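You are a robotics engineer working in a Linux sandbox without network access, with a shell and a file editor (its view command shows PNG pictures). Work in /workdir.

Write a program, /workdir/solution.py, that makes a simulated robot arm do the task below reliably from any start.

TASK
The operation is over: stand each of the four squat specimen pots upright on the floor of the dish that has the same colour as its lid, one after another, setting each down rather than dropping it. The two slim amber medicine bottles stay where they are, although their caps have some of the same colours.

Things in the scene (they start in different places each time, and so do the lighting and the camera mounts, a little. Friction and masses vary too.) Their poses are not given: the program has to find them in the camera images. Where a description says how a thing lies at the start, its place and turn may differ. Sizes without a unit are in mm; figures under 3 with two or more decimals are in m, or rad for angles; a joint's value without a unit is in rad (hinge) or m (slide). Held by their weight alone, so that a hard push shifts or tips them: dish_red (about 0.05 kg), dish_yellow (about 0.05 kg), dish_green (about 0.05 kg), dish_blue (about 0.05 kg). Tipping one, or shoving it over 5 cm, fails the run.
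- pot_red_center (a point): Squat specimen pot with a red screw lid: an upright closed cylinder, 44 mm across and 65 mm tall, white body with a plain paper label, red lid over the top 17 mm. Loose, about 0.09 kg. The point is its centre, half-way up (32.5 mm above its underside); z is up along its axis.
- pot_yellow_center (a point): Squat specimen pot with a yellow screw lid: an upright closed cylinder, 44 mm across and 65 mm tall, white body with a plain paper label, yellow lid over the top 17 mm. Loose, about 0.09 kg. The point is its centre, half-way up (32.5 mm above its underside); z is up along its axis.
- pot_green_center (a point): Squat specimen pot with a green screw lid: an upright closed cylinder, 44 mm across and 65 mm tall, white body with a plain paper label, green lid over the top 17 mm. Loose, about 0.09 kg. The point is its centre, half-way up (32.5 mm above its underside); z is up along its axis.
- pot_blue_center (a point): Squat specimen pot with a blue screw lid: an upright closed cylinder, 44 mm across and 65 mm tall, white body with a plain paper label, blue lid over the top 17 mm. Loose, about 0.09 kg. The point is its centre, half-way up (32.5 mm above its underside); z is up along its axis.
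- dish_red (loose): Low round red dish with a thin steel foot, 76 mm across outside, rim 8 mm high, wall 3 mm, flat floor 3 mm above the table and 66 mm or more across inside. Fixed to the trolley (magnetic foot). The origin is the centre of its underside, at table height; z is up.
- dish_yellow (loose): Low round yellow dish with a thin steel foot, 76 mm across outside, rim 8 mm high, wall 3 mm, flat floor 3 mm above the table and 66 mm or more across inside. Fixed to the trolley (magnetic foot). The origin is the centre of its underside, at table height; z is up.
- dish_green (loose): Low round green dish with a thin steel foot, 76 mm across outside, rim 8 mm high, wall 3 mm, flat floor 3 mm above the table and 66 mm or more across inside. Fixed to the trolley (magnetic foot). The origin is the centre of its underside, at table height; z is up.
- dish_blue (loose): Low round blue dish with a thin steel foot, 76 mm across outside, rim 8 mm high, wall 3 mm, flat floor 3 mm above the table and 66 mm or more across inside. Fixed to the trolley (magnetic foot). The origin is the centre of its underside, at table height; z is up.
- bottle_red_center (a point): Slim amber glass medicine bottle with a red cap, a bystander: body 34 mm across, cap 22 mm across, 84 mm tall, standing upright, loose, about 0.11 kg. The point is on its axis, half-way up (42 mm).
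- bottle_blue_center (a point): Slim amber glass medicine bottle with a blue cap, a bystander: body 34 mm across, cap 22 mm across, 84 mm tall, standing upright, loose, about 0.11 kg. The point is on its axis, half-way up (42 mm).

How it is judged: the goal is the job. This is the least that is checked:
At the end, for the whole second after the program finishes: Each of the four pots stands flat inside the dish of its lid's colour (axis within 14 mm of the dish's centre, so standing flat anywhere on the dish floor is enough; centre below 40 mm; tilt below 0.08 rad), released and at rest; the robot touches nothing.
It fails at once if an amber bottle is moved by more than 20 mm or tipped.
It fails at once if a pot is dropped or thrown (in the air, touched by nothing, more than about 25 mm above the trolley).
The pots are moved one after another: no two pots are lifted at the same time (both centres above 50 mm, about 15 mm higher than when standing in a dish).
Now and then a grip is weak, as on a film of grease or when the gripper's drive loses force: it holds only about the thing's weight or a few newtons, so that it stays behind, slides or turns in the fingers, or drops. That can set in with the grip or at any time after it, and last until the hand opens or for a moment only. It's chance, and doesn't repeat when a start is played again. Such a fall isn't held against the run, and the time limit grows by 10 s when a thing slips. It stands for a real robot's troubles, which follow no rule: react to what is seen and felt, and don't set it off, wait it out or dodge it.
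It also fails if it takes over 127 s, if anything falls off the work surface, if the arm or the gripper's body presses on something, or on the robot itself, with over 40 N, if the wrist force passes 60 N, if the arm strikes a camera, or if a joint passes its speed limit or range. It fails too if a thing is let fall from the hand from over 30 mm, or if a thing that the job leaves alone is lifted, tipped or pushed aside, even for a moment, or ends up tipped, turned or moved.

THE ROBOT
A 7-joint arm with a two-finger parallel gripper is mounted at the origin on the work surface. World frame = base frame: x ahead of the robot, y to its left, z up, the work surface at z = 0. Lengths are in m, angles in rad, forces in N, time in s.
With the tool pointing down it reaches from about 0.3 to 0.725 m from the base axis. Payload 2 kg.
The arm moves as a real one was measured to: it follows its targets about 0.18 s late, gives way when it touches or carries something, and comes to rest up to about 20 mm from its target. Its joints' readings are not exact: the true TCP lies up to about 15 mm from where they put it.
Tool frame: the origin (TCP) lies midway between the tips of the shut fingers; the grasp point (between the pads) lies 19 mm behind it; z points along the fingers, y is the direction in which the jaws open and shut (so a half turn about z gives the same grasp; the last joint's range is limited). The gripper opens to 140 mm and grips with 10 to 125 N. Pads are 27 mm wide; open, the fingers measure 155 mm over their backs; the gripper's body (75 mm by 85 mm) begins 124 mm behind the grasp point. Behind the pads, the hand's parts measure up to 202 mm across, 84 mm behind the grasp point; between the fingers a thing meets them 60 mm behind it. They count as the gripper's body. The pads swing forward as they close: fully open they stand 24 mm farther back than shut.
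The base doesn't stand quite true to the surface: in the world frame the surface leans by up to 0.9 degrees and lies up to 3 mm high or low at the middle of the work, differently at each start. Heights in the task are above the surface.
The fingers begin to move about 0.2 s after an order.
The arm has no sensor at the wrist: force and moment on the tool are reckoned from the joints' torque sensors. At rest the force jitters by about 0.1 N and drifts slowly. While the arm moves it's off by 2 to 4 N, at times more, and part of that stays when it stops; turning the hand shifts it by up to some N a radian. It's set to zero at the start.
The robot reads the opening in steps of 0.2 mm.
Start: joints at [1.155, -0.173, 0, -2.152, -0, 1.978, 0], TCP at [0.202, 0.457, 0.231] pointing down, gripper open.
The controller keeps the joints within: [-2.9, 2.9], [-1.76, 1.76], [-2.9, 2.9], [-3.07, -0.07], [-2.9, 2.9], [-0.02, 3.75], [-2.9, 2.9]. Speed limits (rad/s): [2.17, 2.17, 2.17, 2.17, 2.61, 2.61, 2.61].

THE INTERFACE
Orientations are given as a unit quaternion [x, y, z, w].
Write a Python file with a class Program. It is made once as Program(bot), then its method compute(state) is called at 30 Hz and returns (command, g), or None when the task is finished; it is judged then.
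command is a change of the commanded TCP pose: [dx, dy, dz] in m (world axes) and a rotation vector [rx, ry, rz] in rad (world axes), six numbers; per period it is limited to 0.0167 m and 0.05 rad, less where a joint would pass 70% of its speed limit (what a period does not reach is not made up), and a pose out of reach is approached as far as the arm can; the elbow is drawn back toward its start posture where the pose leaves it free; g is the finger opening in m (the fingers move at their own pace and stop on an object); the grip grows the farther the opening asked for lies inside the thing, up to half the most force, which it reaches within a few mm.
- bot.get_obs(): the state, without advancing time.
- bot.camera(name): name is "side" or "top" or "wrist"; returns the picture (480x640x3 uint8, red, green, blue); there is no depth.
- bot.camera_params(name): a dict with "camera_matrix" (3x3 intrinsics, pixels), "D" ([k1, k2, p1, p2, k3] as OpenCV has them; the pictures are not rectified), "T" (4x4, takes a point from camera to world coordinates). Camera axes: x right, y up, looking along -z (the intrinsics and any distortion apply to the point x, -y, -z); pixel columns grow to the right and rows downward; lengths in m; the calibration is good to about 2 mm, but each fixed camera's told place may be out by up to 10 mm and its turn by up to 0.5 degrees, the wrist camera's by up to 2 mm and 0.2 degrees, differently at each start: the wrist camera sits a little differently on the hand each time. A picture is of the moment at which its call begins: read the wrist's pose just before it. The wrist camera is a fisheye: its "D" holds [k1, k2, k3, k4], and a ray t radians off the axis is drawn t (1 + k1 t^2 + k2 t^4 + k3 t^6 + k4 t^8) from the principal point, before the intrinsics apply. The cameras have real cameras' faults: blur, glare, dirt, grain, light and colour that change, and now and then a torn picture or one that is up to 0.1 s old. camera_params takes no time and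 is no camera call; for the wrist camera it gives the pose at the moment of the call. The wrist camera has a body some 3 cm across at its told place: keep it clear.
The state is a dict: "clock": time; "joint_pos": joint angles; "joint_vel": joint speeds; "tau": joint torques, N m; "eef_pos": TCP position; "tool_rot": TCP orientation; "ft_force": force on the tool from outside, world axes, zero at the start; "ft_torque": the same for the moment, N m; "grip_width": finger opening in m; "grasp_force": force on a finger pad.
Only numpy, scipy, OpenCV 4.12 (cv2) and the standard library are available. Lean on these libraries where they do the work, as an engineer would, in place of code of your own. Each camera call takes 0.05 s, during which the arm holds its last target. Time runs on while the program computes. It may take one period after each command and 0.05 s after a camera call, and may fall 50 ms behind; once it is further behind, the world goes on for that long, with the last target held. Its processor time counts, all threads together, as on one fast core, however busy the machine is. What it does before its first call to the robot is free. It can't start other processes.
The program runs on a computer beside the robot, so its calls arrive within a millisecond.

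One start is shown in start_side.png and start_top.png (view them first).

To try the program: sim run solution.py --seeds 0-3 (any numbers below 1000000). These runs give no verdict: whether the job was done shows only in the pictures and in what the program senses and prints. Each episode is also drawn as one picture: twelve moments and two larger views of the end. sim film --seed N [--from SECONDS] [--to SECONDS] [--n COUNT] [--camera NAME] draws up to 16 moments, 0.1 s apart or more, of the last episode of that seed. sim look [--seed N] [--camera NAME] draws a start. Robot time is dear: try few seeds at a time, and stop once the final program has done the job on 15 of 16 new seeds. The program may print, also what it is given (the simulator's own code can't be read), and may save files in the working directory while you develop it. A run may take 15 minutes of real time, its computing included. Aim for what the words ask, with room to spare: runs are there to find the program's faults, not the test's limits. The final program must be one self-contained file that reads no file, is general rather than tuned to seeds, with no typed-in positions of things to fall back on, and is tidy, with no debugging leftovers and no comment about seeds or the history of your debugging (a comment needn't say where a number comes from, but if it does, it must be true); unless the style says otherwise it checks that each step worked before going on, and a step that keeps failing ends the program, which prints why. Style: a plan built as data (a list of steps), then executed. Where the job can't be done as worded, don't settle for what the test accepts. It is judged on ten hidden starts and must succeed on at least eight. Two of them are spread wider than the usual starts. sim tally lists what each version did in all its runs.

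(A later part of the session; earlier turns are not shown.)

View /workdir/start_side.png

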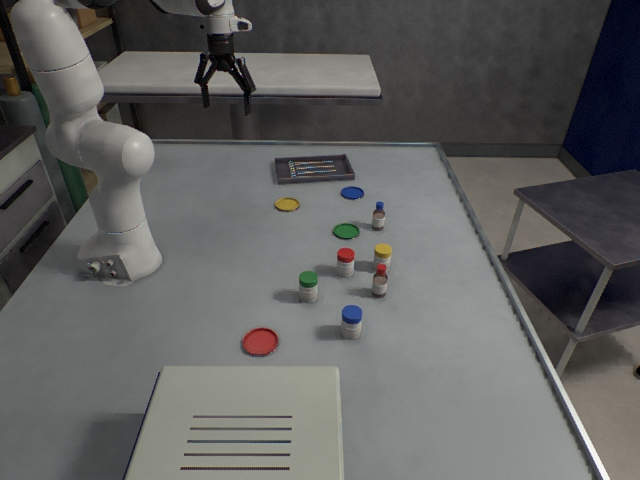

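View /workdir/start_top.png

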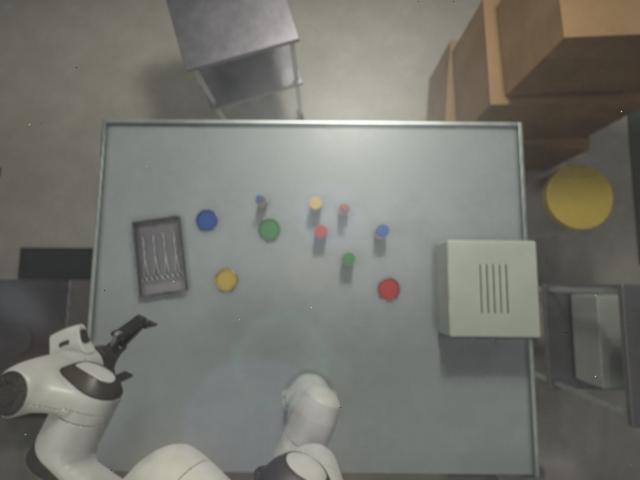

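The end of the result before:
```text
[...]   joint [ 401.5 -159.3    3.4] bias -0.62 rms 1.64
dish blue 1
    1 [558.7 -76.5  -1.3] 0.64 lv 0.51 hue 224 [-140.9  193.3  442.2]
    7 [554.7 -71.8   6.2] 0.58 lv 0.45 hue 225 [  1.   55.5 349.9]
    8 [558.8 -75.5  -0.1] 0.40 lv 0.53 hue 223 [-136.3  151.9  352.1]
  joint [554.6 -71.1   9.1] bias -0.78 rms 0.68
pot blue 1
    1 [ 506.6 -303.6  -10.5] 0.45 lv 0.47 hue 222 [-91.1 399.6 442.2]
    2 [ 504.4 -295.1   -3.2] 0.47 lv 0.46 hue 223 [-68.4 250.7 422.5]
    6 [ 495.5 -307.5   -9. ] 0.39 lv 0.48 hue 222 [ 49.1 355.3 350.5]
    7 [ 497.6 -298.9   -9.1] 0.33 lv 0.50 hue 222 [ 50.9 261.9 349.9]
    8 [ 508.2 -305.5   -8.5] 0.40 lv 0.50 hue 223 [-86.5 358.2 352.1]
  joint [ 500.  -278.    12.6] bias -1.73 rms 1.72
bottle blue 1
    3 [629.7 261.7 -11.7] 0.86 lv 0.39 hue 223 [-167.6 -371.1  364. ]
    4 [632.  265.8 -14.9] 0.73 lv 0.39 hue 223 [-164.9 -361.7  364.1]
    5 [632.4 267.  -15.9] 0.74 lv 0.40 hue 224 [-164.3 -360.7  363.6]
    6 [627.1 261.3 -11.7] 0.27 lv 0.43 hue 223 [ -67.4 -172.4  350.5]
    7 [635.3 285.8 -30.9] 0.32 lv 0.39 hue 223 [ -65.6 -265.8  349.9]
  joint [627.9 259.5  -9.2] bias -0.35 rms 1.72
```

```bash
cd /workdir; sed -i '/^for pw in(0,1):/,$d' dev/vis.py; cat > dev/ba.py <<'E'
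exec(open('dev/vis.py').read())
from scipy.spatial.transform import Rotation as R
DH=[(0,.333,0),(0,0,-1),(0,.316,1),(.0825,0,1),(-.0825,.384,-1),(0,0,1),(.088,.107,1)]
def fk(q):
    T=np.eye(4)
    for (a,d,al),t in zip(DH,q):
        ca,sa=(1,0) if al==0 else (0,al); c,s=np.cos(t),np.sin(t)
        T=T@np.array([[c,-s,0,a],[s*ca,c*ca,-sa,-sa*d],[s*sa,c*sa,ca,ca*d],[0,0,0,1]])
    return T
wp=[p for p in pics if p[0]=='wrist'][:9]
np.set_printoptions(precision=4)
for p in wp[:3]:
    T=np.eye(4);T[:3,:3]=R.from_quat(p[1]['tool_rot']).as_matrix();T[:3,3]=p[1]['eef_pos']
    print((np.linalg.inv(fk(p[1]['joint_pos']))@T)[:3].ravel())
np.set_printoptions(precision=1)
X=np.linalg.inv(fk(wp[0][1]['joint_pos']))@wp[0][2]['T']
keys=list(th); M=[]
for i,(k,col) in enumerate(keys):
    p0=th[k,col]+[.02,-.02,0]
    for j,v in enumerate(W):
        b=blob(v,p0+[0,0,SH[k][2]],col,SH[k][0],1)
        if not b or j==0: continue
        f=least_squares(lambda p:resid(np.r_[p[:2],0],k,b[0])-p[2],np.r_[b[0][2].mean(0),0],loss='soft_l1',f_scale=.7,x_scale=[.001,.001,1])
        rms=np.sqrt(np.mean(f.fun**2))
        if rms<1. and abs(f.x[2])<3.5:
            d=np.r_[f.x[:2],np.mean(SH[k][1:])]-v.C; M.append((i,j,wp[j][2]['T'][:3,:3].T@d/np.linalg.norm(d)))
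print(len(M))
def res(p,sq):
    dq=p[:7];cam=np.eye(4);cam[:3,3]=p[7:10];cam[:3,:3]=R.from_rotvec(p[10:13]).as_matrix();pl=p[13:16];xy=p[16:].reshape(-1,2)
    Ts=[fk(w[1]['joint_pos']+dq)@X@cam for w in wp];out=[]
    for i,j,d in M:
        P=np.r_[xy[i],pl@[1,xy[i,0]-.5,xy[i,1]]+np.mean(SH[keys[i][0]][1:])]
        e=Ts[j][:3,:3].T@(P-Ts[j][:3,3]);out.append((e/np.linalg.norm(e)-d)/.002)
    return np.r_[np.concatenate(out),dq/sq,p[7:10]/.0012,p[10:13]/.002,pl/([.002,.008,.008] if sq>1e-4 else 1)]
for sq in(1e-6,.01):
    f=least_squares(res,np.r_[np.zeros(16),np.concatenate([th[k][:2] for k in keys])],args=(sq,),loss='soft_l1')
    r=f.fun[:3*len(M)].reshape(-1,3);print('rms mrad',2*np.sqrt((r**2).sum(1).mean()),2*np.median(np.linalg.norm(r,axis=1)));print(f.x*1e3)
    print([(keys[m[0]],m[1],round(2*np.linalg.norm(x),1)) for m,x in zip(M,r) if np.linalg.norm(x)>2])
for w in wp:
    q=w[1]['joint_pos'];print((fk(q+f.x[:7])@[0,0,.24,1]-fk(q)@[0,0,.24,1])*1e3)
E
python3 dev/ba.py
```

```text
red dish 4428 [675.7  -8.6   0. ] 0.6290734 0.87170196
red pot 1624 [524.9 262.1   0. ] 0.56824553 0.90414554
red bottle 620 [ 647.7 -229.8    0. ] 0.43920392 2.7470546
yellow dish 4268 [387.1 214.9   0. ] 0.49747026 52.35121
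yellow pot 1704 [627.7  99.6   0. ] 0.46752328 52.606293
green dish 3564 [541.8 126.8   0. ] 0.41552457 127.10397
green pot 936 [ 387.9 -136.5    0. ] 0.35978404 125.53897
blue dish 4092 [536.  -52.4   0. ] 0.51583445 225.2832
blue pot 1420 [ 486.1 -258.7    0. ] 0.47229657 225.82068
blue bottle 308 [602.6 269.    0. ] 0.40568325 227.90811
[ 1.      0.      0.      0.     -0.      1.     -0.     -0.     -0.      0.      1.      0.2439]
[ 1.      0.      0.      0.     -0.      1.     -0.     -0.     -0.      0.      1.      0.2439]
[ 1.      0.      0.      0.     -0.      1.     -0.     -0.     -0.      0.      1.      0.2439]
49
rms mrad 2.3969242698750715 1.5666870691663473
[   0.     0.    -0.    -0.     0.    -0.    -0.    -1.6    1.1   -0.     1.   -13.8    2.4    2.5   10.1  -10.8  695.2  -27.6  544.   250.7  649.5  137.1  403.7  200.8
  647.7   83.3  560.5  109.2  401.  -157.1  552.5  -71.3  499.8 -281.5  622.2  256.9]
[(('dish', 'yellow'), 7, np.float64(6.1)), (('pot', 'green'), 6, np.float64(5.0)), (('pot', 'green'), 7, np.float64(6.9))]
rms mrad 0.7582697147581787 0.6243754685039866
[  -0.     4.9   -2.3   -9.    14.    -3.3  -18.     1.3    0.3   -0.1    0.8   -1.8    0.2    0.4   -9.9   -4.   686.   -25.1  534.6  249.7  803.3 -164.8  395.7  200.5
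  638.2   85.3  550.9  110.9  394.8 -152.9  544.5  -68.4  493.5 -277.2  612.7  255.8]
[]
[-4.9 -3.9 -6.9  0. ]
[-6.5  0.1 -6.8  0. ]
[-6.   2.6 -6.8  0. ]
[-5.9  3.7 -6.7  0. ]
[-6.   3.7 -6.8  0. ]
[-6.   3.7 -6.8  0. ]
[-6.8  1.4 -7.3  0. ]
[-6.8  1.4 -7.2  0. ]
[-7.2 -0.1 -6.4  0. ]
```

```bash
cd /workdir; cat > solution.py <<'E'
"""Stand four specimen pots in the dishes of their lids' colours.

The program surveys the trolley, calibrates the arm against what the wrist camera
sees, and then works through a list of checked steps for each pot.  All poses are
in the surface frame: the base frame, levelled so that the surface is z = 0.
"""
from collections import Counter, deque, namedtuple

import cv2
import numpy as np
from scipy.ndimage import gaussian_filter1d
from scipy.optimize import least_squares
from scipy.sparse import coo_matrix
from scipy.sparse.csgraph import dijkstra
from scipy.spatial.transform import Rotation

cv2.setNumThreads(1)

# ---------------------------------------------------------------- the things

# A thing's overall size, and the size of its coloured part (a cylinder).
Shape = namedtuple("Shape", "radius height colour_radius colour_from")
SHAPES = {
    "dish": Shape(0.038, 0.008, 0.037, 0.002),
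    "pot": Shape(0.022, 0.065, 0.022, 0.048),
    "bottle": Shape(0.017, 0.084, 0.011, 0.070),
}
POT = SHAPES["pot"]
DISH_FLOOR = 0.003
HUES = {"red": 0.0, "yellow": 52.0, "green": 127.0, "blue": 225.0}
INVENTORY = [(kind, colour) for kind in ("dish", "pot") for colour in HUES]
INVENTORY += [("bottle", "red"), ("bottle", "blue")]

# ---------------------------------------------------------------- the robot

PERIOD = 1 / 30
LAG = 0.18
LINKS = [(0, 0.333, 0), (0, 0, -1), (0, 0.316, 1), (0.0825, 0, 1),      # a, d, twist in
         (-0.0825, 0.384, -1), (0, 0, 1), (0.088, 0.107, 1)]            # quarter turns
REACH = (0.33, 0.71)

SURVEY_HEIGHT = 0.17        # of the TCP
TRAVEL_HEIGHT = 0.125       # of the TCP, with an empty hand
GRIP_HEIGHT = 0.019         # of the TCP above the pot's underside
CARRY_LOW = 0.024           # of the pot's underside, on a way round the tall things
CARRY_HIGH = 0.108          # of the pot's underside, when there is no way round
OPEN, GRIP = 0.072, 0.030   # finger openings asked for
MAX_TRIES = 5

UP = np.array([0.0, 0.0, 1.0])


class StepFailed(Exception):
    """A step did not have the effect it should have had."""


def pose_of(position, rotation):
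    pose = np.eye(4)
    pose[:3, :3], pose[:3, 3] = rotation.as_matrix(), position
    return pose


def pointing_down(xy, z, yaw):
    return pose_of([xy[0], xy[1], z], Rotation.from_euler("xz", [np.pi, yaw]))


def shifted(pose, offset):
    pose = pose.copy()
    pose[:3, 3] += offset
    return pose


def at_height(pose, z):
    return shifted(pose, (z - pose[2, 3]) * UP)


def difference(goal, pose):
    """The shift and the rotation vector that take pose to goal."""
    turn = Rotation.from_matrix(goal[:3, :3] @ pose[:3, :3].T)
    return np.r_[goal[:3, 3] - pose[:3, 3], turn.as_rotvec()]


def yaw_of(pose):
    """The hand's turn about the vertical, counted within half a turn of its bearing."""
    bearing = np.arctan2(pose[1, 3], pose[0, 3])
    yaw = np.arctan2(pose[0, 1], -pose[1, 1])
    return bearing + (yaw - bearing + np.pi) % (2 * np.pi) - np.pi


def link_poses(q):
    """The poses of the seven links, for joint angles of shape (..., 7)."""
    pose, poses = np.eye(4), []
    for i, (a, d, twist) in enumerate(LINKS):
        ca, sa = 1 - abs(twist), twist
        fixed = np.array([[1, 0, 0, a], [0, ca, -sa, -sa * d], [0, sa, ca, ca * d], [0, 0, 0, 1]])
        turn = np.zeros(q.shape[:-1] + (4, 4))
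        turn[..., 0, 0] = turn[..., 1, 1] = np.cos(q[..., i])
        turn[..., 1, 0] = np.sin(q[..., i])
        turn[..., 0, 1] = -turn[..., 1, 0]
        turn[..., 2, 2] = turn[..., 3, 3] = 1
        pose = pose @ fixed @ turn
        poses.append(pose)
    return poses


class Thing:
    """A pot, dish or bottle: the centre of its underside and the direction of its axis."""

    def __init__(self, kind, colour, foot, axis=UP):
        self.kind, self.colour, self.shape = kind, colour, SHAPES[kind]
        self.foot, self.axis = np.array(foot, float), np.array(axis, float)

    def __str__(self):
        return f"the {self.colour} {self.kind}"

    @property
    def xy(self):
        return self.foot[:2]

    def along(self, height):
        return self.foot + height * self.axis

    def colour_centre(self):
        return self.along((self.shape.colour_from + self.shape.height) / 2)

    def moved_to(self, xy):
        return Thing(self.kind, self.colour, [xy[0], xy[1], self.foot[2]], self.axis)


# ---------------------------------------------------------------- calibration

class Calibration:
    """Bundle adjustment of the joints' offsets, the wrist camera's mount, the base's
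    lean and the places of the things, from the wrist camera's sightings of them."""

    PRIOR = np.r_[[0.008] * 7, [0.0012] * 3, [0.002] * 3, 0.002, 0.008, 0.008]
    SIGHTING_NOISE = 0.0015

    def __init__(self, state, camera_pose):
        to_flange = np.linalg.inv(link_poses(np.array(state["joint_pos"]))[-1])
        self.flange_tool = to_flange @ pose_of(state["eef_pos"], Rotation.from_quat(state["tool_rot"]))
        self.flange_camera = to_flange @ camera_pose
        self.sightings = []
        self._adopt(np.zeros(len(self.PRIOR)))

    def _adopt(self, errors):
        self.errors = errors
        self.mount = self.flange_camera @ pose_of(errors[7:10], Rotation.from_rotvec(errors[10:13]))
        lean = Rotation.from_rotvec([errors[14], errors[15], 0])
        middle = np.array([np.mean(REACH), 0, 0])
        self.base = pose_of(middle - lean.apply(middle) + errors[13] * UP, lean)

    def flange(self, q):
        return self.base @ link_poses(q + self.errors[:7])[-1]

    def tool(self, q):
        return self.flange(q) @ self.flange_tool

    def camera(self, q):
        return self.flange(q) @ self.mount

    def add(self, thing, picture, seen):
        ray = picture.pose[:3, :3].T @ (seen.colour_centre() - picture.eye)
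        self.sightings.append((thing, picture.q, ray / np.linalg.norm(ray)))

    def solve(self):
        things = list(dict.fromkeys(thing for thing, _, _ in self.sightings))
        index = [things.index(thing) for thing, _, _ in self.sightings]
        heights = [thing.colour_centre()[2] for thing, _, _ in self.sightings]
        views, view = np.unique([q for _, q, _ in self.sightings], axis=0, return_inverse=True)
        rays = np.array([ray for _, _, ray in self.sightings])
        n = len(self.PRIOR)

        def misfit(x):
            self._adopt(x[:n])
            poses = self.camera(views)[view.ravel()]
            points = np.c_[x[n:].reshape(-1, 2)[index], heights]
            expected = np.einsum("nji,nj->ni", poses[:, :3, :3], points - poses[:, :3, 3])
            expected /= np.linalg.norm(expected, axis=1, keepdims=True)
            return np.r_[(expected - rays).ravel() / self.SIGHTING_NOISE, x[:n] / self.PRIOR]

        start = np.concatenate([self.errors] + [thing.xy for thing in things])
        fit = least_squares(misfit, start, loss="soft_l1", x_scale=0.005, ftol=1e-4, max_nfev=20)
        self._adopt(fit.x[:n])
        for thing, xy in zip(things, fit.x[n:].reshape(-1, 2)):
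            thing.foot[:2] = xy


# ---------------------------------------------------------------- vision

ANGLES = np.linspace(0, 2 * np.pi, 36, endpoint=False)
CIRCLE = np.c_[np.cos(ANGLES), np.sin(ANGLES)]

# The edge of a coloured patch, as points on the level plane at height z, seen from eye.
Outline = namedtuple("Outline", "eye z points")


class Picture:
    """The median of a few frames of one camera, which removes tears and some grain."""

    def __init__(self, bot, name, calibration, frames=3):
        self.calibration, self.on_wrist = calibration, name == "wrist"
        self.params = bot.camera_params(name)
        joints, images = [], []
        for _ in range(frames):
            joints.append(bot.get_obs()["joint_pos"])
            images.append(bot.camera(name))
        self.q = np.mean(joints, axis=0)
        self.image = images[0]
        if frames == 3:
            a, b, c = images
            self.image = np.maximum(np.minimum(a, b), np.minimum(np.maximum(a, b), c))

    @property
    def pose(self):
        return self.calibration.camera(self.q) if self.on_wrist else self.params["T"]

    @property
    def eye(self):
        return self.pose[:3, 3]

    def plan_view(self, corner, size, cell):
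        """The picture redrawn on a level plane, with x along the columns and y along the rows."""
        pose = self.pose
        to_ray = (pose[:3, :3] * [1, -1, -1]).T @ np.c_[[cell, 0, 0], [0, cell, 0], corner - pose[:3, 3]]
        lens = cv2.fisheye if self.on_wrist else cv2
        maps = lens.initUndistortRectifyMap(
            self.params["camera_matrix"], self.params["D"], np.eye(3), np.linalg.inv(to_ray),
            tuple(int(s / cell) for s in size), cv2.CV_32FC1)
        return cv2.remap(self.image, *maps, cv2.INTER_LINEAR)

    def outlines(self, colour, centre, half_size, cell, least_radius):
        """The outlines of the patches of one colour round a point."""
        half_size = np.broadcast_to(half_size, 2)
        corner = centre - np.r_[half_size, 0]
        strength = colour_strength(self.plan_view(corner, 2 * half_size, cell), colour)
        count, labels, stats, _ = cv2.connectedComponentsWithStats(np.uint8(strength > 0.13))
        found = []
        for label in range(1, count):
            if stats[label, cv2.CC_STAT_AREA] * cell ** 2 < least_radius ** 2:
                continue
            left, top = np.maximum(stats[label, :2] - 3, 0)
            box = np.s_[top:top + stats[label, 3] + 6, left:left + stats[label, 2] + 6]
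            patch = np.uint8(labels[box] == label)
            level = np.percentile(strength[box][patch > 0], 75)
            if level < 0.17:
                continue
            mask = cv2.dilate(patch, np.ones((5, 5))) & (strength[box] > level / 2)
            for contour in cv2.findContours(mask, cv2.RETR_EXTERNAL, cv2.CHAIN_APPROX_NONE)[0]:
                if cv2.contourArea(contour) * cell ** 2 > least_radius ** 2:
                    edge = contour[::max(1, len(contour) // 60), 0] + [left, top]
                    found.append(Outline(self.eye, centre[2], corner[:2] + edge * cell))
        return found


def colour_strength(image, colour):
    """How saturated each pixel is in one hue, with the surface taken as grey."""
    image = cv2.GaussianBlur(image.astype(np.float32), (0, 0), 1.0)
    image /= np.maximum(np.median(image[::5, ::5].reshape(-1, 3), axis=0), 1)
    r, g, b = cv2.split(image)
    chroma, hue = cv2.cartToPolar(r - (g + b) / 2, 0.866 * (g - b), angleInDegrees=True)
    off = (hue - HUES[colour] + 180) % 360 - 180
    if colour in ("red", "yellow"):     # amber glass lies between these two hues
        off = np.where((off > 0) == (colour == "red"), 1.7 * off, off)
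    brightness = np.maximum(np.maximum(r, g), np.maximum(b, 0.3))
    return np.clip((36 - np.abs(off)) / 14, 0, 1) * chroma / brightness


def outside(thing, outline):
    """How far, in mm, each point of an outline lies outside the thing's coloured silhouette."""
    shape, eye = thing.shape, outline.eye
    across = np.cross(thing.axis, [1, 0, 0] if abs(thing.axis[0]) < 0.7 else [0, 1, 0])
    across /= np.linalg.norm(across)
    ring = shape.colour_radius * CIRCLE @ [across, np.cross(thing.axis, across)]
    support = []
    for height in (shape.colour_from, shape.height):
        rays = ring + thing.along(height) - eye
        drawn = eye[:2] + rays[:, :2] * (outline.z - eye[2]) / rays[:, 2:]
        support.append((drawn @ CIRCLE.T).max(axis=0))
    reach = outline.points @ CIRCLE.T
    distance = (reach - np.maximum(*support)).max(axis=1)
    if thing.axis @ (eye - thing.along(shape.colour_from)) < 0:     # seen from below the lid
        distance = np.maximum(distance, -(reach - support[0]).max(axis=1))
    return 1000 * distance


def under(thing, outline):
    """The thing, moved so that its coloured part lies behind the middle of an outline."""
    ray = np.r_[outline.points.mean(axis=0), outline.z] - outline.eye
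    centre = thing.colour_centre()
    target = outline.eye + ray * (centre[2] - outline.eye[2]) / ray[2]
    return thing.moved_to(thing.xy + (target - centre)[:2])


def match(thing, outline):
    """Slide a thing to fit an outline.  Returns it and the errors of size and of form in mm."""
    thing = under(thing, outline)
    size = np.median(outside(thing, outline))
    if abs(size) > 8:
        return thing, abs(size), np.inf
    fit = least_squares(lambda x: outside(thing.moved_to(thing.xy + (x[:2] - 1) / 1000), outline) - x[2],
                        [1, 1, size], loss="soft_l1", diff_step=0.01, ftol=0.01, max_nfev=8)
    return thing.moved_to(thing.xy + (fit.x[:2] - 1) / 1000), abs(fit.x[2]), np.percentile(abs(fit.fun), 90)


def sight(picture, thing, within):
    """The thing as one picture shows it near its supposed place, if it is in full view."""
    shape = thing.shape
    best = None
    for outline in picture.outlines(thing.colour, thing.along(shape.height),
                                    shape.colour_radius + within + 0.02, 0.001, shape.colour_radius):
        seen, size_error, form_error = match(thing, outline)
        distance = np.linalg.norm(seen.xy - thing.xy)
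        if size_error < 3.5 and form_error < (2.5 if thing.kind == "bottle" else 1.7) and distance < within:
            best, within = seen, distance
    return best


def candidates(picture, kind, colour):
    """Everything within reach in one picture that could be a given thing, the likeliest first."""
    model = Thing(kind, colour, [0, 0, 0])
    centre = np.array([np.mean(REACH), 0, model.shape.height])
    scored = []
    for outline in picture.outlines(colour, centre, (0.3, 0.45), 0.0025, model.shape.colour_radius):
        seen, size_error, form_error = match(model, outline)
        if size_error < 6 and form_error < 6:
            scored.append((size_error + form_error, seen))
    return [seen for _, seen in sorted(scored, key=lambda item: item[0])]


# ---------------------------------------------------------------- planning

def hand_points(opening):
    """Points on the outside of the fingers and their linkage, in the tool frame."""
    sections = [(0.0, 0.0135, 0.008), (0.02, 0.0135, 0.008), (0.04, 0.0135, 0.010),   # back, half width,
                (0.06, 0.0135, 0.020), (0.08, 0.018, 0.034), (0.103, 0.02, 0.048)]    # beyond the pad
    return np.array([[x, side * (opening / 2 + out), -back]
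                     for back, half, beyond in sections
                     for x in (-half, 0, half) for out in (0, beyond) for side in (-1, 1)])


def clearance(pose, opening, things):
    """The least gap between the hand at a pose and some things."""
    points = hand_points(opening) @ pose[:3, :3].T + pose[:3, 3]
    gaps = [np.inf]
    for thing in things:
        offset = points - thing.along(thing.shape.height / 2)
        axial = offset @ thing.axis
        radial = np.linalg.norm(offset - np.outer(axial, thing.axis), axis=1)
        gaps.append(np.maximum(radial - thing.shape.radius, abs(axial) - thing.shape.height / 2).min())
    return min(gaps)


def best_yaw(xy, z, others, yaw_now):
    """The turn of the open hand that keeps it clear of the other things, and away from
    the unsurveyed ground to the left and right of them."""
    tall = [thing for thing in others if thing.kind != "dish"]
    dishes = [thing for thing in others if thing.kind == "dish"]
    span = max(abs(xy[1]), *(abs(thing.xy[1]) for thing in others)) + 0.04
    width = hand_points(OPEN)[:, 1].max()

    def merit(yaw):
        pose = pointing_down(xy, z, yaw)
        overhang = max(0, abs(xy[1]) + width * abs(np.cos(yaw)) - span)
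        return (min(clearance(pose, OPEN, tall), 0.035) + 0.3 * min(clearance(pose, OPEN, dishes), 0.02)
                - 0.3 * overhang - 0.003 * abs(yaw - yaw_now))

    return max(np.arctan2(xy[1], xy[0]) + np.linspace(-1.6, 1.6, 33), key=merit)


def low_route(start, goal, others):
    """A way for a held pot round the tall things, or None if there is no roomy one."""
    cell, hand_radius = 0.01, 0.036
    places = np.array([start, goal] + [thing.xy for thing in others])
    low, high = places.min(axis=0) - [0.12, 0.02], places.max(axis=0) + [0.12, 0.03]
    grid = np.stack(np.meshgrid(*map(np.arange, low, high, (cell, cell)), indexing="ij"), axis=-1)
    nodes, ids = grid.reshape(-1, 2), np.arange(grid[..., 0].size).reshape(grid.shape[:2])

    def gap(points, dishes):
        return np.min([np.linalg.norm(points - thing.xy, axis=1) - thing.shape.radius - hand_radius
                       for thing in others if (thing.kind == "dish") == dishes], axis=0)

    radius = np.linalg.norm(nodes, axis=1)
    cost = (1 + 30 * np.clip(1 - gap(nodes, False) / 0.045, 0, None) ** 3
            + 1.5 * (gap(nodes, True) < -0.01) + 50 * ((radius < REACH[0]) | (radius > REACH[1])))
    pairs = [(ids[1:], ids[:-1]), (ids[:, 1:], ids[:, :-1]),
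             (ids[1:, 1:], ids[:-1, :-1]), (ids[1:, :-1], ids[:-1, 1:])]
    a, b = (np.concatenate([pair[i].ravel() for pair in pairs]) for i in (0, 1))
    weights = (cost[a] + cost[b]) * np.linalg.norm(nodes[a] - nodes[b], axis=1)
    first, node = (np.linalg.norm(nodes - end, axis=1).argmin() for end in (start, goal))
    graph = coo_matrix((weights, (a, b)), shape=(len(nodes),) * 2).tocsr()
    previous = dijkstra(graph, directed=False, indices=first, return_predecessors=True)[1]
    way = [goal]
    while node != first and (node := previous[node]) != first:
        way.append(nodes[node])
    way = np.pad([start] + way[::-1], ((8, 8), (0, 0)), mode="edge")
    way = gaussian_filter1d(way, 2.0, axis=0, mode="nearest")
    needed = max(0.010, min(0.020, gap(np.array([start, goal]), False).min() - 0.003))
    return way if gap(way, False).min() >= needed else None


# ---------------------------------------------------------------- motion

class Arm:
    """Motions, as generators of commands.  Friction leaves the arm short of its target,
    so every command carries a share of the error still left once the lag has passed."""

    GAIN = np.array([3.0] * 3 + [2.0] * 3)
    MOST_CORRECTION = np.array([0.03] * 3 + [0.1] * 3)
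    MOST_FORCE = 25.0

    def __init__(self, bot, calibration):
        self.bot, self.calibration = bot, calibration
        self.opening = OPEN
        self.sense()
        self.restart()

    def sense(self):
        self.state = self.bot.get_obs()
        self.pose = self.calibration.tool(np.array(self.state["joint_pos"]))

    def restart(self):
        """Take the present pose as the reference."""
        self.sense()
        self.reference = self.pose
        self.history = deque([(-np.inf, self.pose)])
        self.correction = np.zeros(6)
        self.rest_force = np.array(self.state["ft_force"])

    def step(self, reference, gain=GAIN):
        now = self.state["clock"]
        while len(self.history) > 1 and self.history[1][0] <= now - LAG:
            self.history.popleft()
        wanted = self.correction + gain * PERIOD * difference(self.history[0][1], self.pose)
        wanted = np.clip(wanted, -self.MOST_CORRECTION, self.MOST_CORRECTION)
        command = difference(reference, self.reference) + wanted - self.correction
        self.reference, self.correction = reference, wanted
        self.history.append((now, reference))
        yield (command.reshape(2, 3) @ self.calibration.base[:3, :3]).ravel()
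        self.sense()

    def wait(self, seconds):
        for _ in range(round(seconds / PERIOD)):
            yield from self.step(self.reference, gain=0)

    def come_to_rest(self):
        yield from self.wait(0.15)
        for _ in range(20):
            before = self.pose
            yield from self.wait(0.1)
            change = difference(self.pose, before)
            if np.linalg.norm(change[:3]) < 0.0004 and np.linalg.norm(change[3:]) < 0.0012:
                return

    def move(self, goal, speed=0.3, via=None, tolerance=None, watch=None):
        """Go to a pose, straight or along the points via; watch is called every period."""
        self.restart()
        start = self.pose
        way = np.array([start[:3, 3], goal[:3, 3]]) if via is None else np.array(via)
        run = np.r_[0, np.cumsum(np.linalg.norm(np.diff(way, axis=0), axis=1))]
        spin = yaw_of(goal) - yaw_of(start)
        spun = Rotation.from_rotvec(spin * UP).as_matrix()
        lean = Rotation.from_matrix(spun.T @ goal[:3, :3] @ start[:3, :3].T).as_rotvec()
        seconds = max(1.5 * run[-1] / speed, np.sqrt(6 * run[-1] / 0.8),
                      1.5 * np.hypot(spin, np.linalg.norm(lean)) / 1.15, 0.2)
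        for t in np.linspace(0, 1, int(seconds / PERIOD) + 2)[1:]:
            share = t * t * (3 - 2 * t)
            turn = Rotation.from_rotvec(share * spin * UP) * Rotation.from_rotvec(share * lean)
            position = [np.interp(share * run[-1], run, column) for column in way.T]
            yield from self.step(pose_of(position, turn * Rotation.from_matrix(start[:3, :3])))
            self.guard(watch)
        yield from self.settle(tolerance or 0.008, watch)

    def settle(self, tolerance, watch=None):
        """Close in on the reference."""
        for _ in range(75):
            error = difference(self.reference, self.pose)
            if np.linalg.norm(error[:3]) < tolerance and np.linalg.norm(error[3:]) < 0.015 + 5 * tolerance:
                return
            yield from self.step(self.reference)
            self.guard(watch)
        if np.linalg.norm(error[:3]) > tolerance + 0.004:
            raise StepFailed(f"the arm stays {1000 * np.linalg.norm(error[:3]):.0f} mm from its goal")

    def guard(self, watch):
        if np.linalg.norm(self.state["ft_force"] - self.rest_force) > self.MOST_FORCE:
            raise StepFailed("the hand has run into something")
        if watch:
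            watch()

    def lower_until_touch(self, lowest):
        """Creep down until the hand is pushed back or is at the lowest height; True on a touch."""
        forces = deque([self.state["ft_force"][2]] * 4, maxlen=4)
        free = forces[0]
        goal = self.reference
        for _ in range(240):
            yield from self.step(shifted(self.reference, -0.018 * PERIOD * UP), self.GAIN * [1, 1, 0, 1, 1, 1])
            forces.append(self.state["ft_force"][2])
            if np.mean(forces) - free > 5:
                return True
            if self.pose[2, 3] < lowest:
                break
        return False

    def fingers(self, opening):
        """Ask for an opening and wait until the fingers have stopped."""
        self.opening = opening
        yield from self.wait(0.3)
        for _ in range(15):
            before = self.state["grip_width"]
            yield from self.wait(0.1)
            if abs(self.state["grip_width"] - before) < 0.0005:
                return


# ---------------------------------------------------------------- the job

Step = namedtuple("Step", "action colour")


class Program:
    def __init__(self, bot):
        self.bot = bot
        self.calibration = Calibration(bot.get_obs(), bot.camera_params("wrist")["T"])
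        self.arm = Arm(bot, self.calibration)
        self.things = {}
        self.commands = self.run()

    def compute(self, state):
        command = next(self.commands, None)
        return None if command is None else (command, self.arm.opening)

    def say(self, text):
        print(f"{self.bot.get_obs()['clock']:5.1f} s  {text}")

    def run(self):
        plan = [Step(self.survey, None)]
        plan += [Step(action, colour) for colour in HUES
                 for action in (self.approach, self.grasp, self.carry, self.set_down)]
        for step in plan:
            yield from step.action(step.colour)
            self.say(f"{step.action.__name__} {step.colour}")

    def others(self, *excluded):
        return [thing for thing in self.things.values() if thing not in excluded]

    def look(self):
        yield from self.arm.come_to_rest()
        return Picture(self.bot, "wrist", self.calibration)

    def survey(self, _):
        pictures = [Picture(self.bot, "top", self.calibration)]
        for xy, yaw in [((0.50, 0.20), 1.0), ((0.62, 0.03), 0.0), ((0.50, -0.15), -1.0)]:
            yield from self.arm.move(pointing_down(xy, SURVEY_HEIGHT, yaw), speed=0.4, tolerance=0.015)
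            pictures.append((yield from self.look()))
        for key in INVENTORY:
            self.things[key] = self.identify(key, pictures)
        self.calibration.solve()

    def identify(self, key, pictures):
        """Find a thing in any picture, and have two of the wrist pictures confirm it."""
        for source in pictures:
            for thing in candidates(source, *key):
                seen = [(picture, sight(picture, thing, 0.05)) for picture in pictures if picture.on_wrist]
                seen = [(picture, there) for picture, there in seen if there]
                if seen:
                    for picture, there in seen:
                        self.calibration.add(thing, picture, there)
                    return thing
        raise StepFailed("the {1} {0} is not to be seen".format(*key))

    def approach(self, colour):
        pot = self.things["pot", colour]
        yaw = best_yaw(pot.xy, GRIP_HEIGHT, self.others(pot), yaw_of(self.arm.pose))
        yield from self.arm.move(pointing_down(pot.xy, TRAVEL_HEIGHT, yaw), speed=0.4)
        picture = yield from self.look()
        for thing in self.things.values():
            if seen := sight(picture, thing, 0.012):
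                self.calibration.add(thing, picture, seen)
        self.calibration.solve()

    def grasp(self, colour):
        pot, arm = self.things["pot", colour], self.arm
        yaw = yaw_of(arm.reference)
        yield from arm.move(pointing_down(pot.xy, POT.height + 0.025, yaw), tolerance=0.004)
        yield from arm.move(pointing_down(pot.xy, GRIP_HEIGHT, yaw), speed=0.1, tolerance=0.0025)
        yield from arm.fingers(GRIP)
        self.held = np.linalg.inv(arm.pose) @ np.r_[pot.foot, 1]

    def carry(self, colour):
        pot, dish, arm = self.things["pot", colour], self.things["dish", colour], self.arm
        others = self.others(pot, dish)
        yaw = best_yaw(dish.xy, GRIP_HEIGHT, others, yaw_of(arm.pose))
        goal = pointing_down([0, 0], 0, yaw)
        goal = shifted(goal, dish.foot - goal[:3, :3] @ (self.held[:3] * [1, 0, 1]))
        way = low_route(arm.pose[:2, 3], goal[:2, 3], others)
        height = goal[2, 3] + (CARRY_HIGH if way is None else CARRY_LOW)
        self.floor = goal[2, 3] + DISH_FLOOR
        yield from arm.move(at_height(arm.pose, height), speed=0.15, tolerance=0.005, watch=self.watch)
        yield from arm.move(at_height(goal, height), speed=0.18, tolerance=0.004, watch=self.watch,
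                            via=None if way is None else np.c_[way, np.full(len(way), height)])
        yield from arm.move(at_height(goal, self.floor + 0.012), speed=0.12, tolerance=0.0025, watch=self.watch)

    def watch(self):
        pass

    def set_down(self, colour):
        arm = self.arm
        touched = yield from arm.lower_until_touch(self.floor - 0.006)
        self.say(f"touch {touched} {arm.pose[2, 3] - self.floor}")
        yield from arm.fingers(OPEN)
        self.things["pot", colour] = Thing("pot", colour, self.things["dish", colour].along(DISH_FLOOR))
        yield from arm.move(at_height(arm.pose, TRAVEL_HEIGHT), speed=0.2)
E
cat > dev/mk.sh <<'E'
#!/bin/bash
# solution + logging -> dev_run.py
cat solution.py dev/tail.py ${1:-/dev/null} > dev_run.py
E
chmod +x dev/mk.sh
cat > dev/tail.py <<'E'

import pickle, time, traceback
np.set_printoptions(precision=1,suppress=True,linewidth=170)
_P=Program; _PI=Picture.__init__; PICS=[]
def _init(s,*a,**k):
    _PI(s,*a,**k); PICS.append(dict(t=a[0].get_obs()['clock'],name=a[1],q=s.q,params=s.params,image=s.image,pose=s.pose))
Picture.__init__=_init
class Program(_P):
    def __init__(s,bot):
        super().__init__(bot); s.log=[]; s.notes=[]; s.st0=(bot.get_obs(),bot.camera_params('wrist')['T'])
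        s.id='%d'%(abs(bot.camera_params('top')['T'][:3,3]@[1e4,1e5,1e6])%100000); print('id',s.id)
    def say(s,t):
        super().say(t); s.notes.append((s.bot.get_obs()['clock'],t,{k:(v.foot.copy(),v.axis.copy()) for k,v in s.things.items()},s.calibration.errors.copy()))
    def compute(s,st):
        try: r=super().compute(st)
        except Exception: print(traceback.format_exc()); r=None
        s.log.append((st,s.arm.pose,s.arm.reference,s.arm.history[0][1],s.arm.opening))
        if r is None or st['clock']>126 and not hasattr(s,'saved'):
            s.saved=1
            c=s.calibration; print('calib',c.errors*1e3,len(c.sightings))
            pickle.dump(dict(log=s.log,pics=PICS,notes=s.notes,st0=s.st0),open(f'dev/run_{s.id}.pkl','wb'))
        return r
E
cat > dev/x1.py <<'E'
def _w(s):
    t=s.arm.state['clock']
    if t>getattr(s,'tw',0)+.5: s.tw=t; Picture(s.bot,'wrist',s.calibration,1)
Program.watch=_w
E
dev/mk.sh dev/x1.py; time sim run dev_run.py --seeds 0-1
```

```text
seed 0: ran (47.65 s, 0.48 s of it while the program computed)
  peaks (forces smoothed over 0.04 s; joint_speed as a share of its limit): {'wrist_N': 37.13, 'joint_speed': 0.35}
  printed:
    id 93494
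      7.8 s  survey None
      9.6 s  approach red
     11.9 s  grasp red
     17.3 s  carry red
     18.6 s  touch True 0.0008408277015744953
     20.0 s  set_down red
     23.8 s  approach yellow
     26.0 s  grasp yellow
     29.0 s  carry yellow
     30.3 s  touch True 0.00061005620654625
     31.7 s  set_down yellow
     33.8 s  approach green
     38.0 s  grasp green
    Traceback (most recent call last):
      File "/workdir/dev_run.py", line 628, in compute
        try: r=super().compute(st)
               ~~~~~~~~~~~~~~~^^^^
      File "/workdir/dev_run.py", line 530, in compute
        command = next(self.commands, None)
      File "/workdir/dev_run.py", line 541, in run
        yield from step.action(step.colour)
      File "/workdir/dev_run.py", line 602, in carry
        yield from arm.move(at_height(goal, self.floor + 0.012), speed=0.12, tolerance=0.0025, watch=self.watch)
      File "/workdir/dev_run.py", line 472, in move
        yield from self.settle(tolerance or 0.008, watch)
      File "/workdir/dev_run.py", line 483, in settle
        raise StepFailed(f"the arm stays {1000 * np.linalg.norm(error[:3]):.0f} mm from its goal")
    program.StepFailed: the arm stays 12 mm from its goal
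    
    calib [ -0.    5.3  -2.  -10.6  15.   -2.8 -18.6   0.1   0.1  -0.6   0.6  -1.5   0.2  -0.9   2.2  -0.1] 38
seed 1: ran (9.21 s, 0.34 s of it while the program computed)
  peaks (forces smoothed over 0.04 s; joint_speed as a share of its limit): {'wrist_N': 1.43, 'joint_speed': 0.3}
  printed:
    id 12612
    Traceback (most recent call last):
      File "/workdir/dev_run.py", line 628, in compute
        try: r=super().compute(st)
               ~~~~~~~~~~~~~~~^^^^
      File "/workdir/dev_run.py", line 530, in compute
        command = next(self.commands, None)
      File "/workdir/dev_run.py", line 541, in run
        yield from step.action(step.colour)
      File "/workdir/dev_run.py", line 557, in survey
        self.things[key] = self.identify(key, pictures)
                           ~~~~~~~~~~~~~^^^^^^^^^^^^^^^
      File "/workdir/dev_run.py", line 570, in identify
        raise StepFailed("the {1} {0} is not to be seen".format(*key))
    program.StepFailed: the red bottle is not to be seen
    
    calib [0. 0. 0. 0. 0. 0. 0. 0. 0. 0. 0. 0. 0. 0. 0. 0.] 22
seed 0 drawn, picture: /workdir/pics/film_3_0.png
seed 1 drawn, picture: /workdir/pics/film_3_1.png
2 run

real	2m4.290s
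user	0m0.040s
sys	0m0.013s
```

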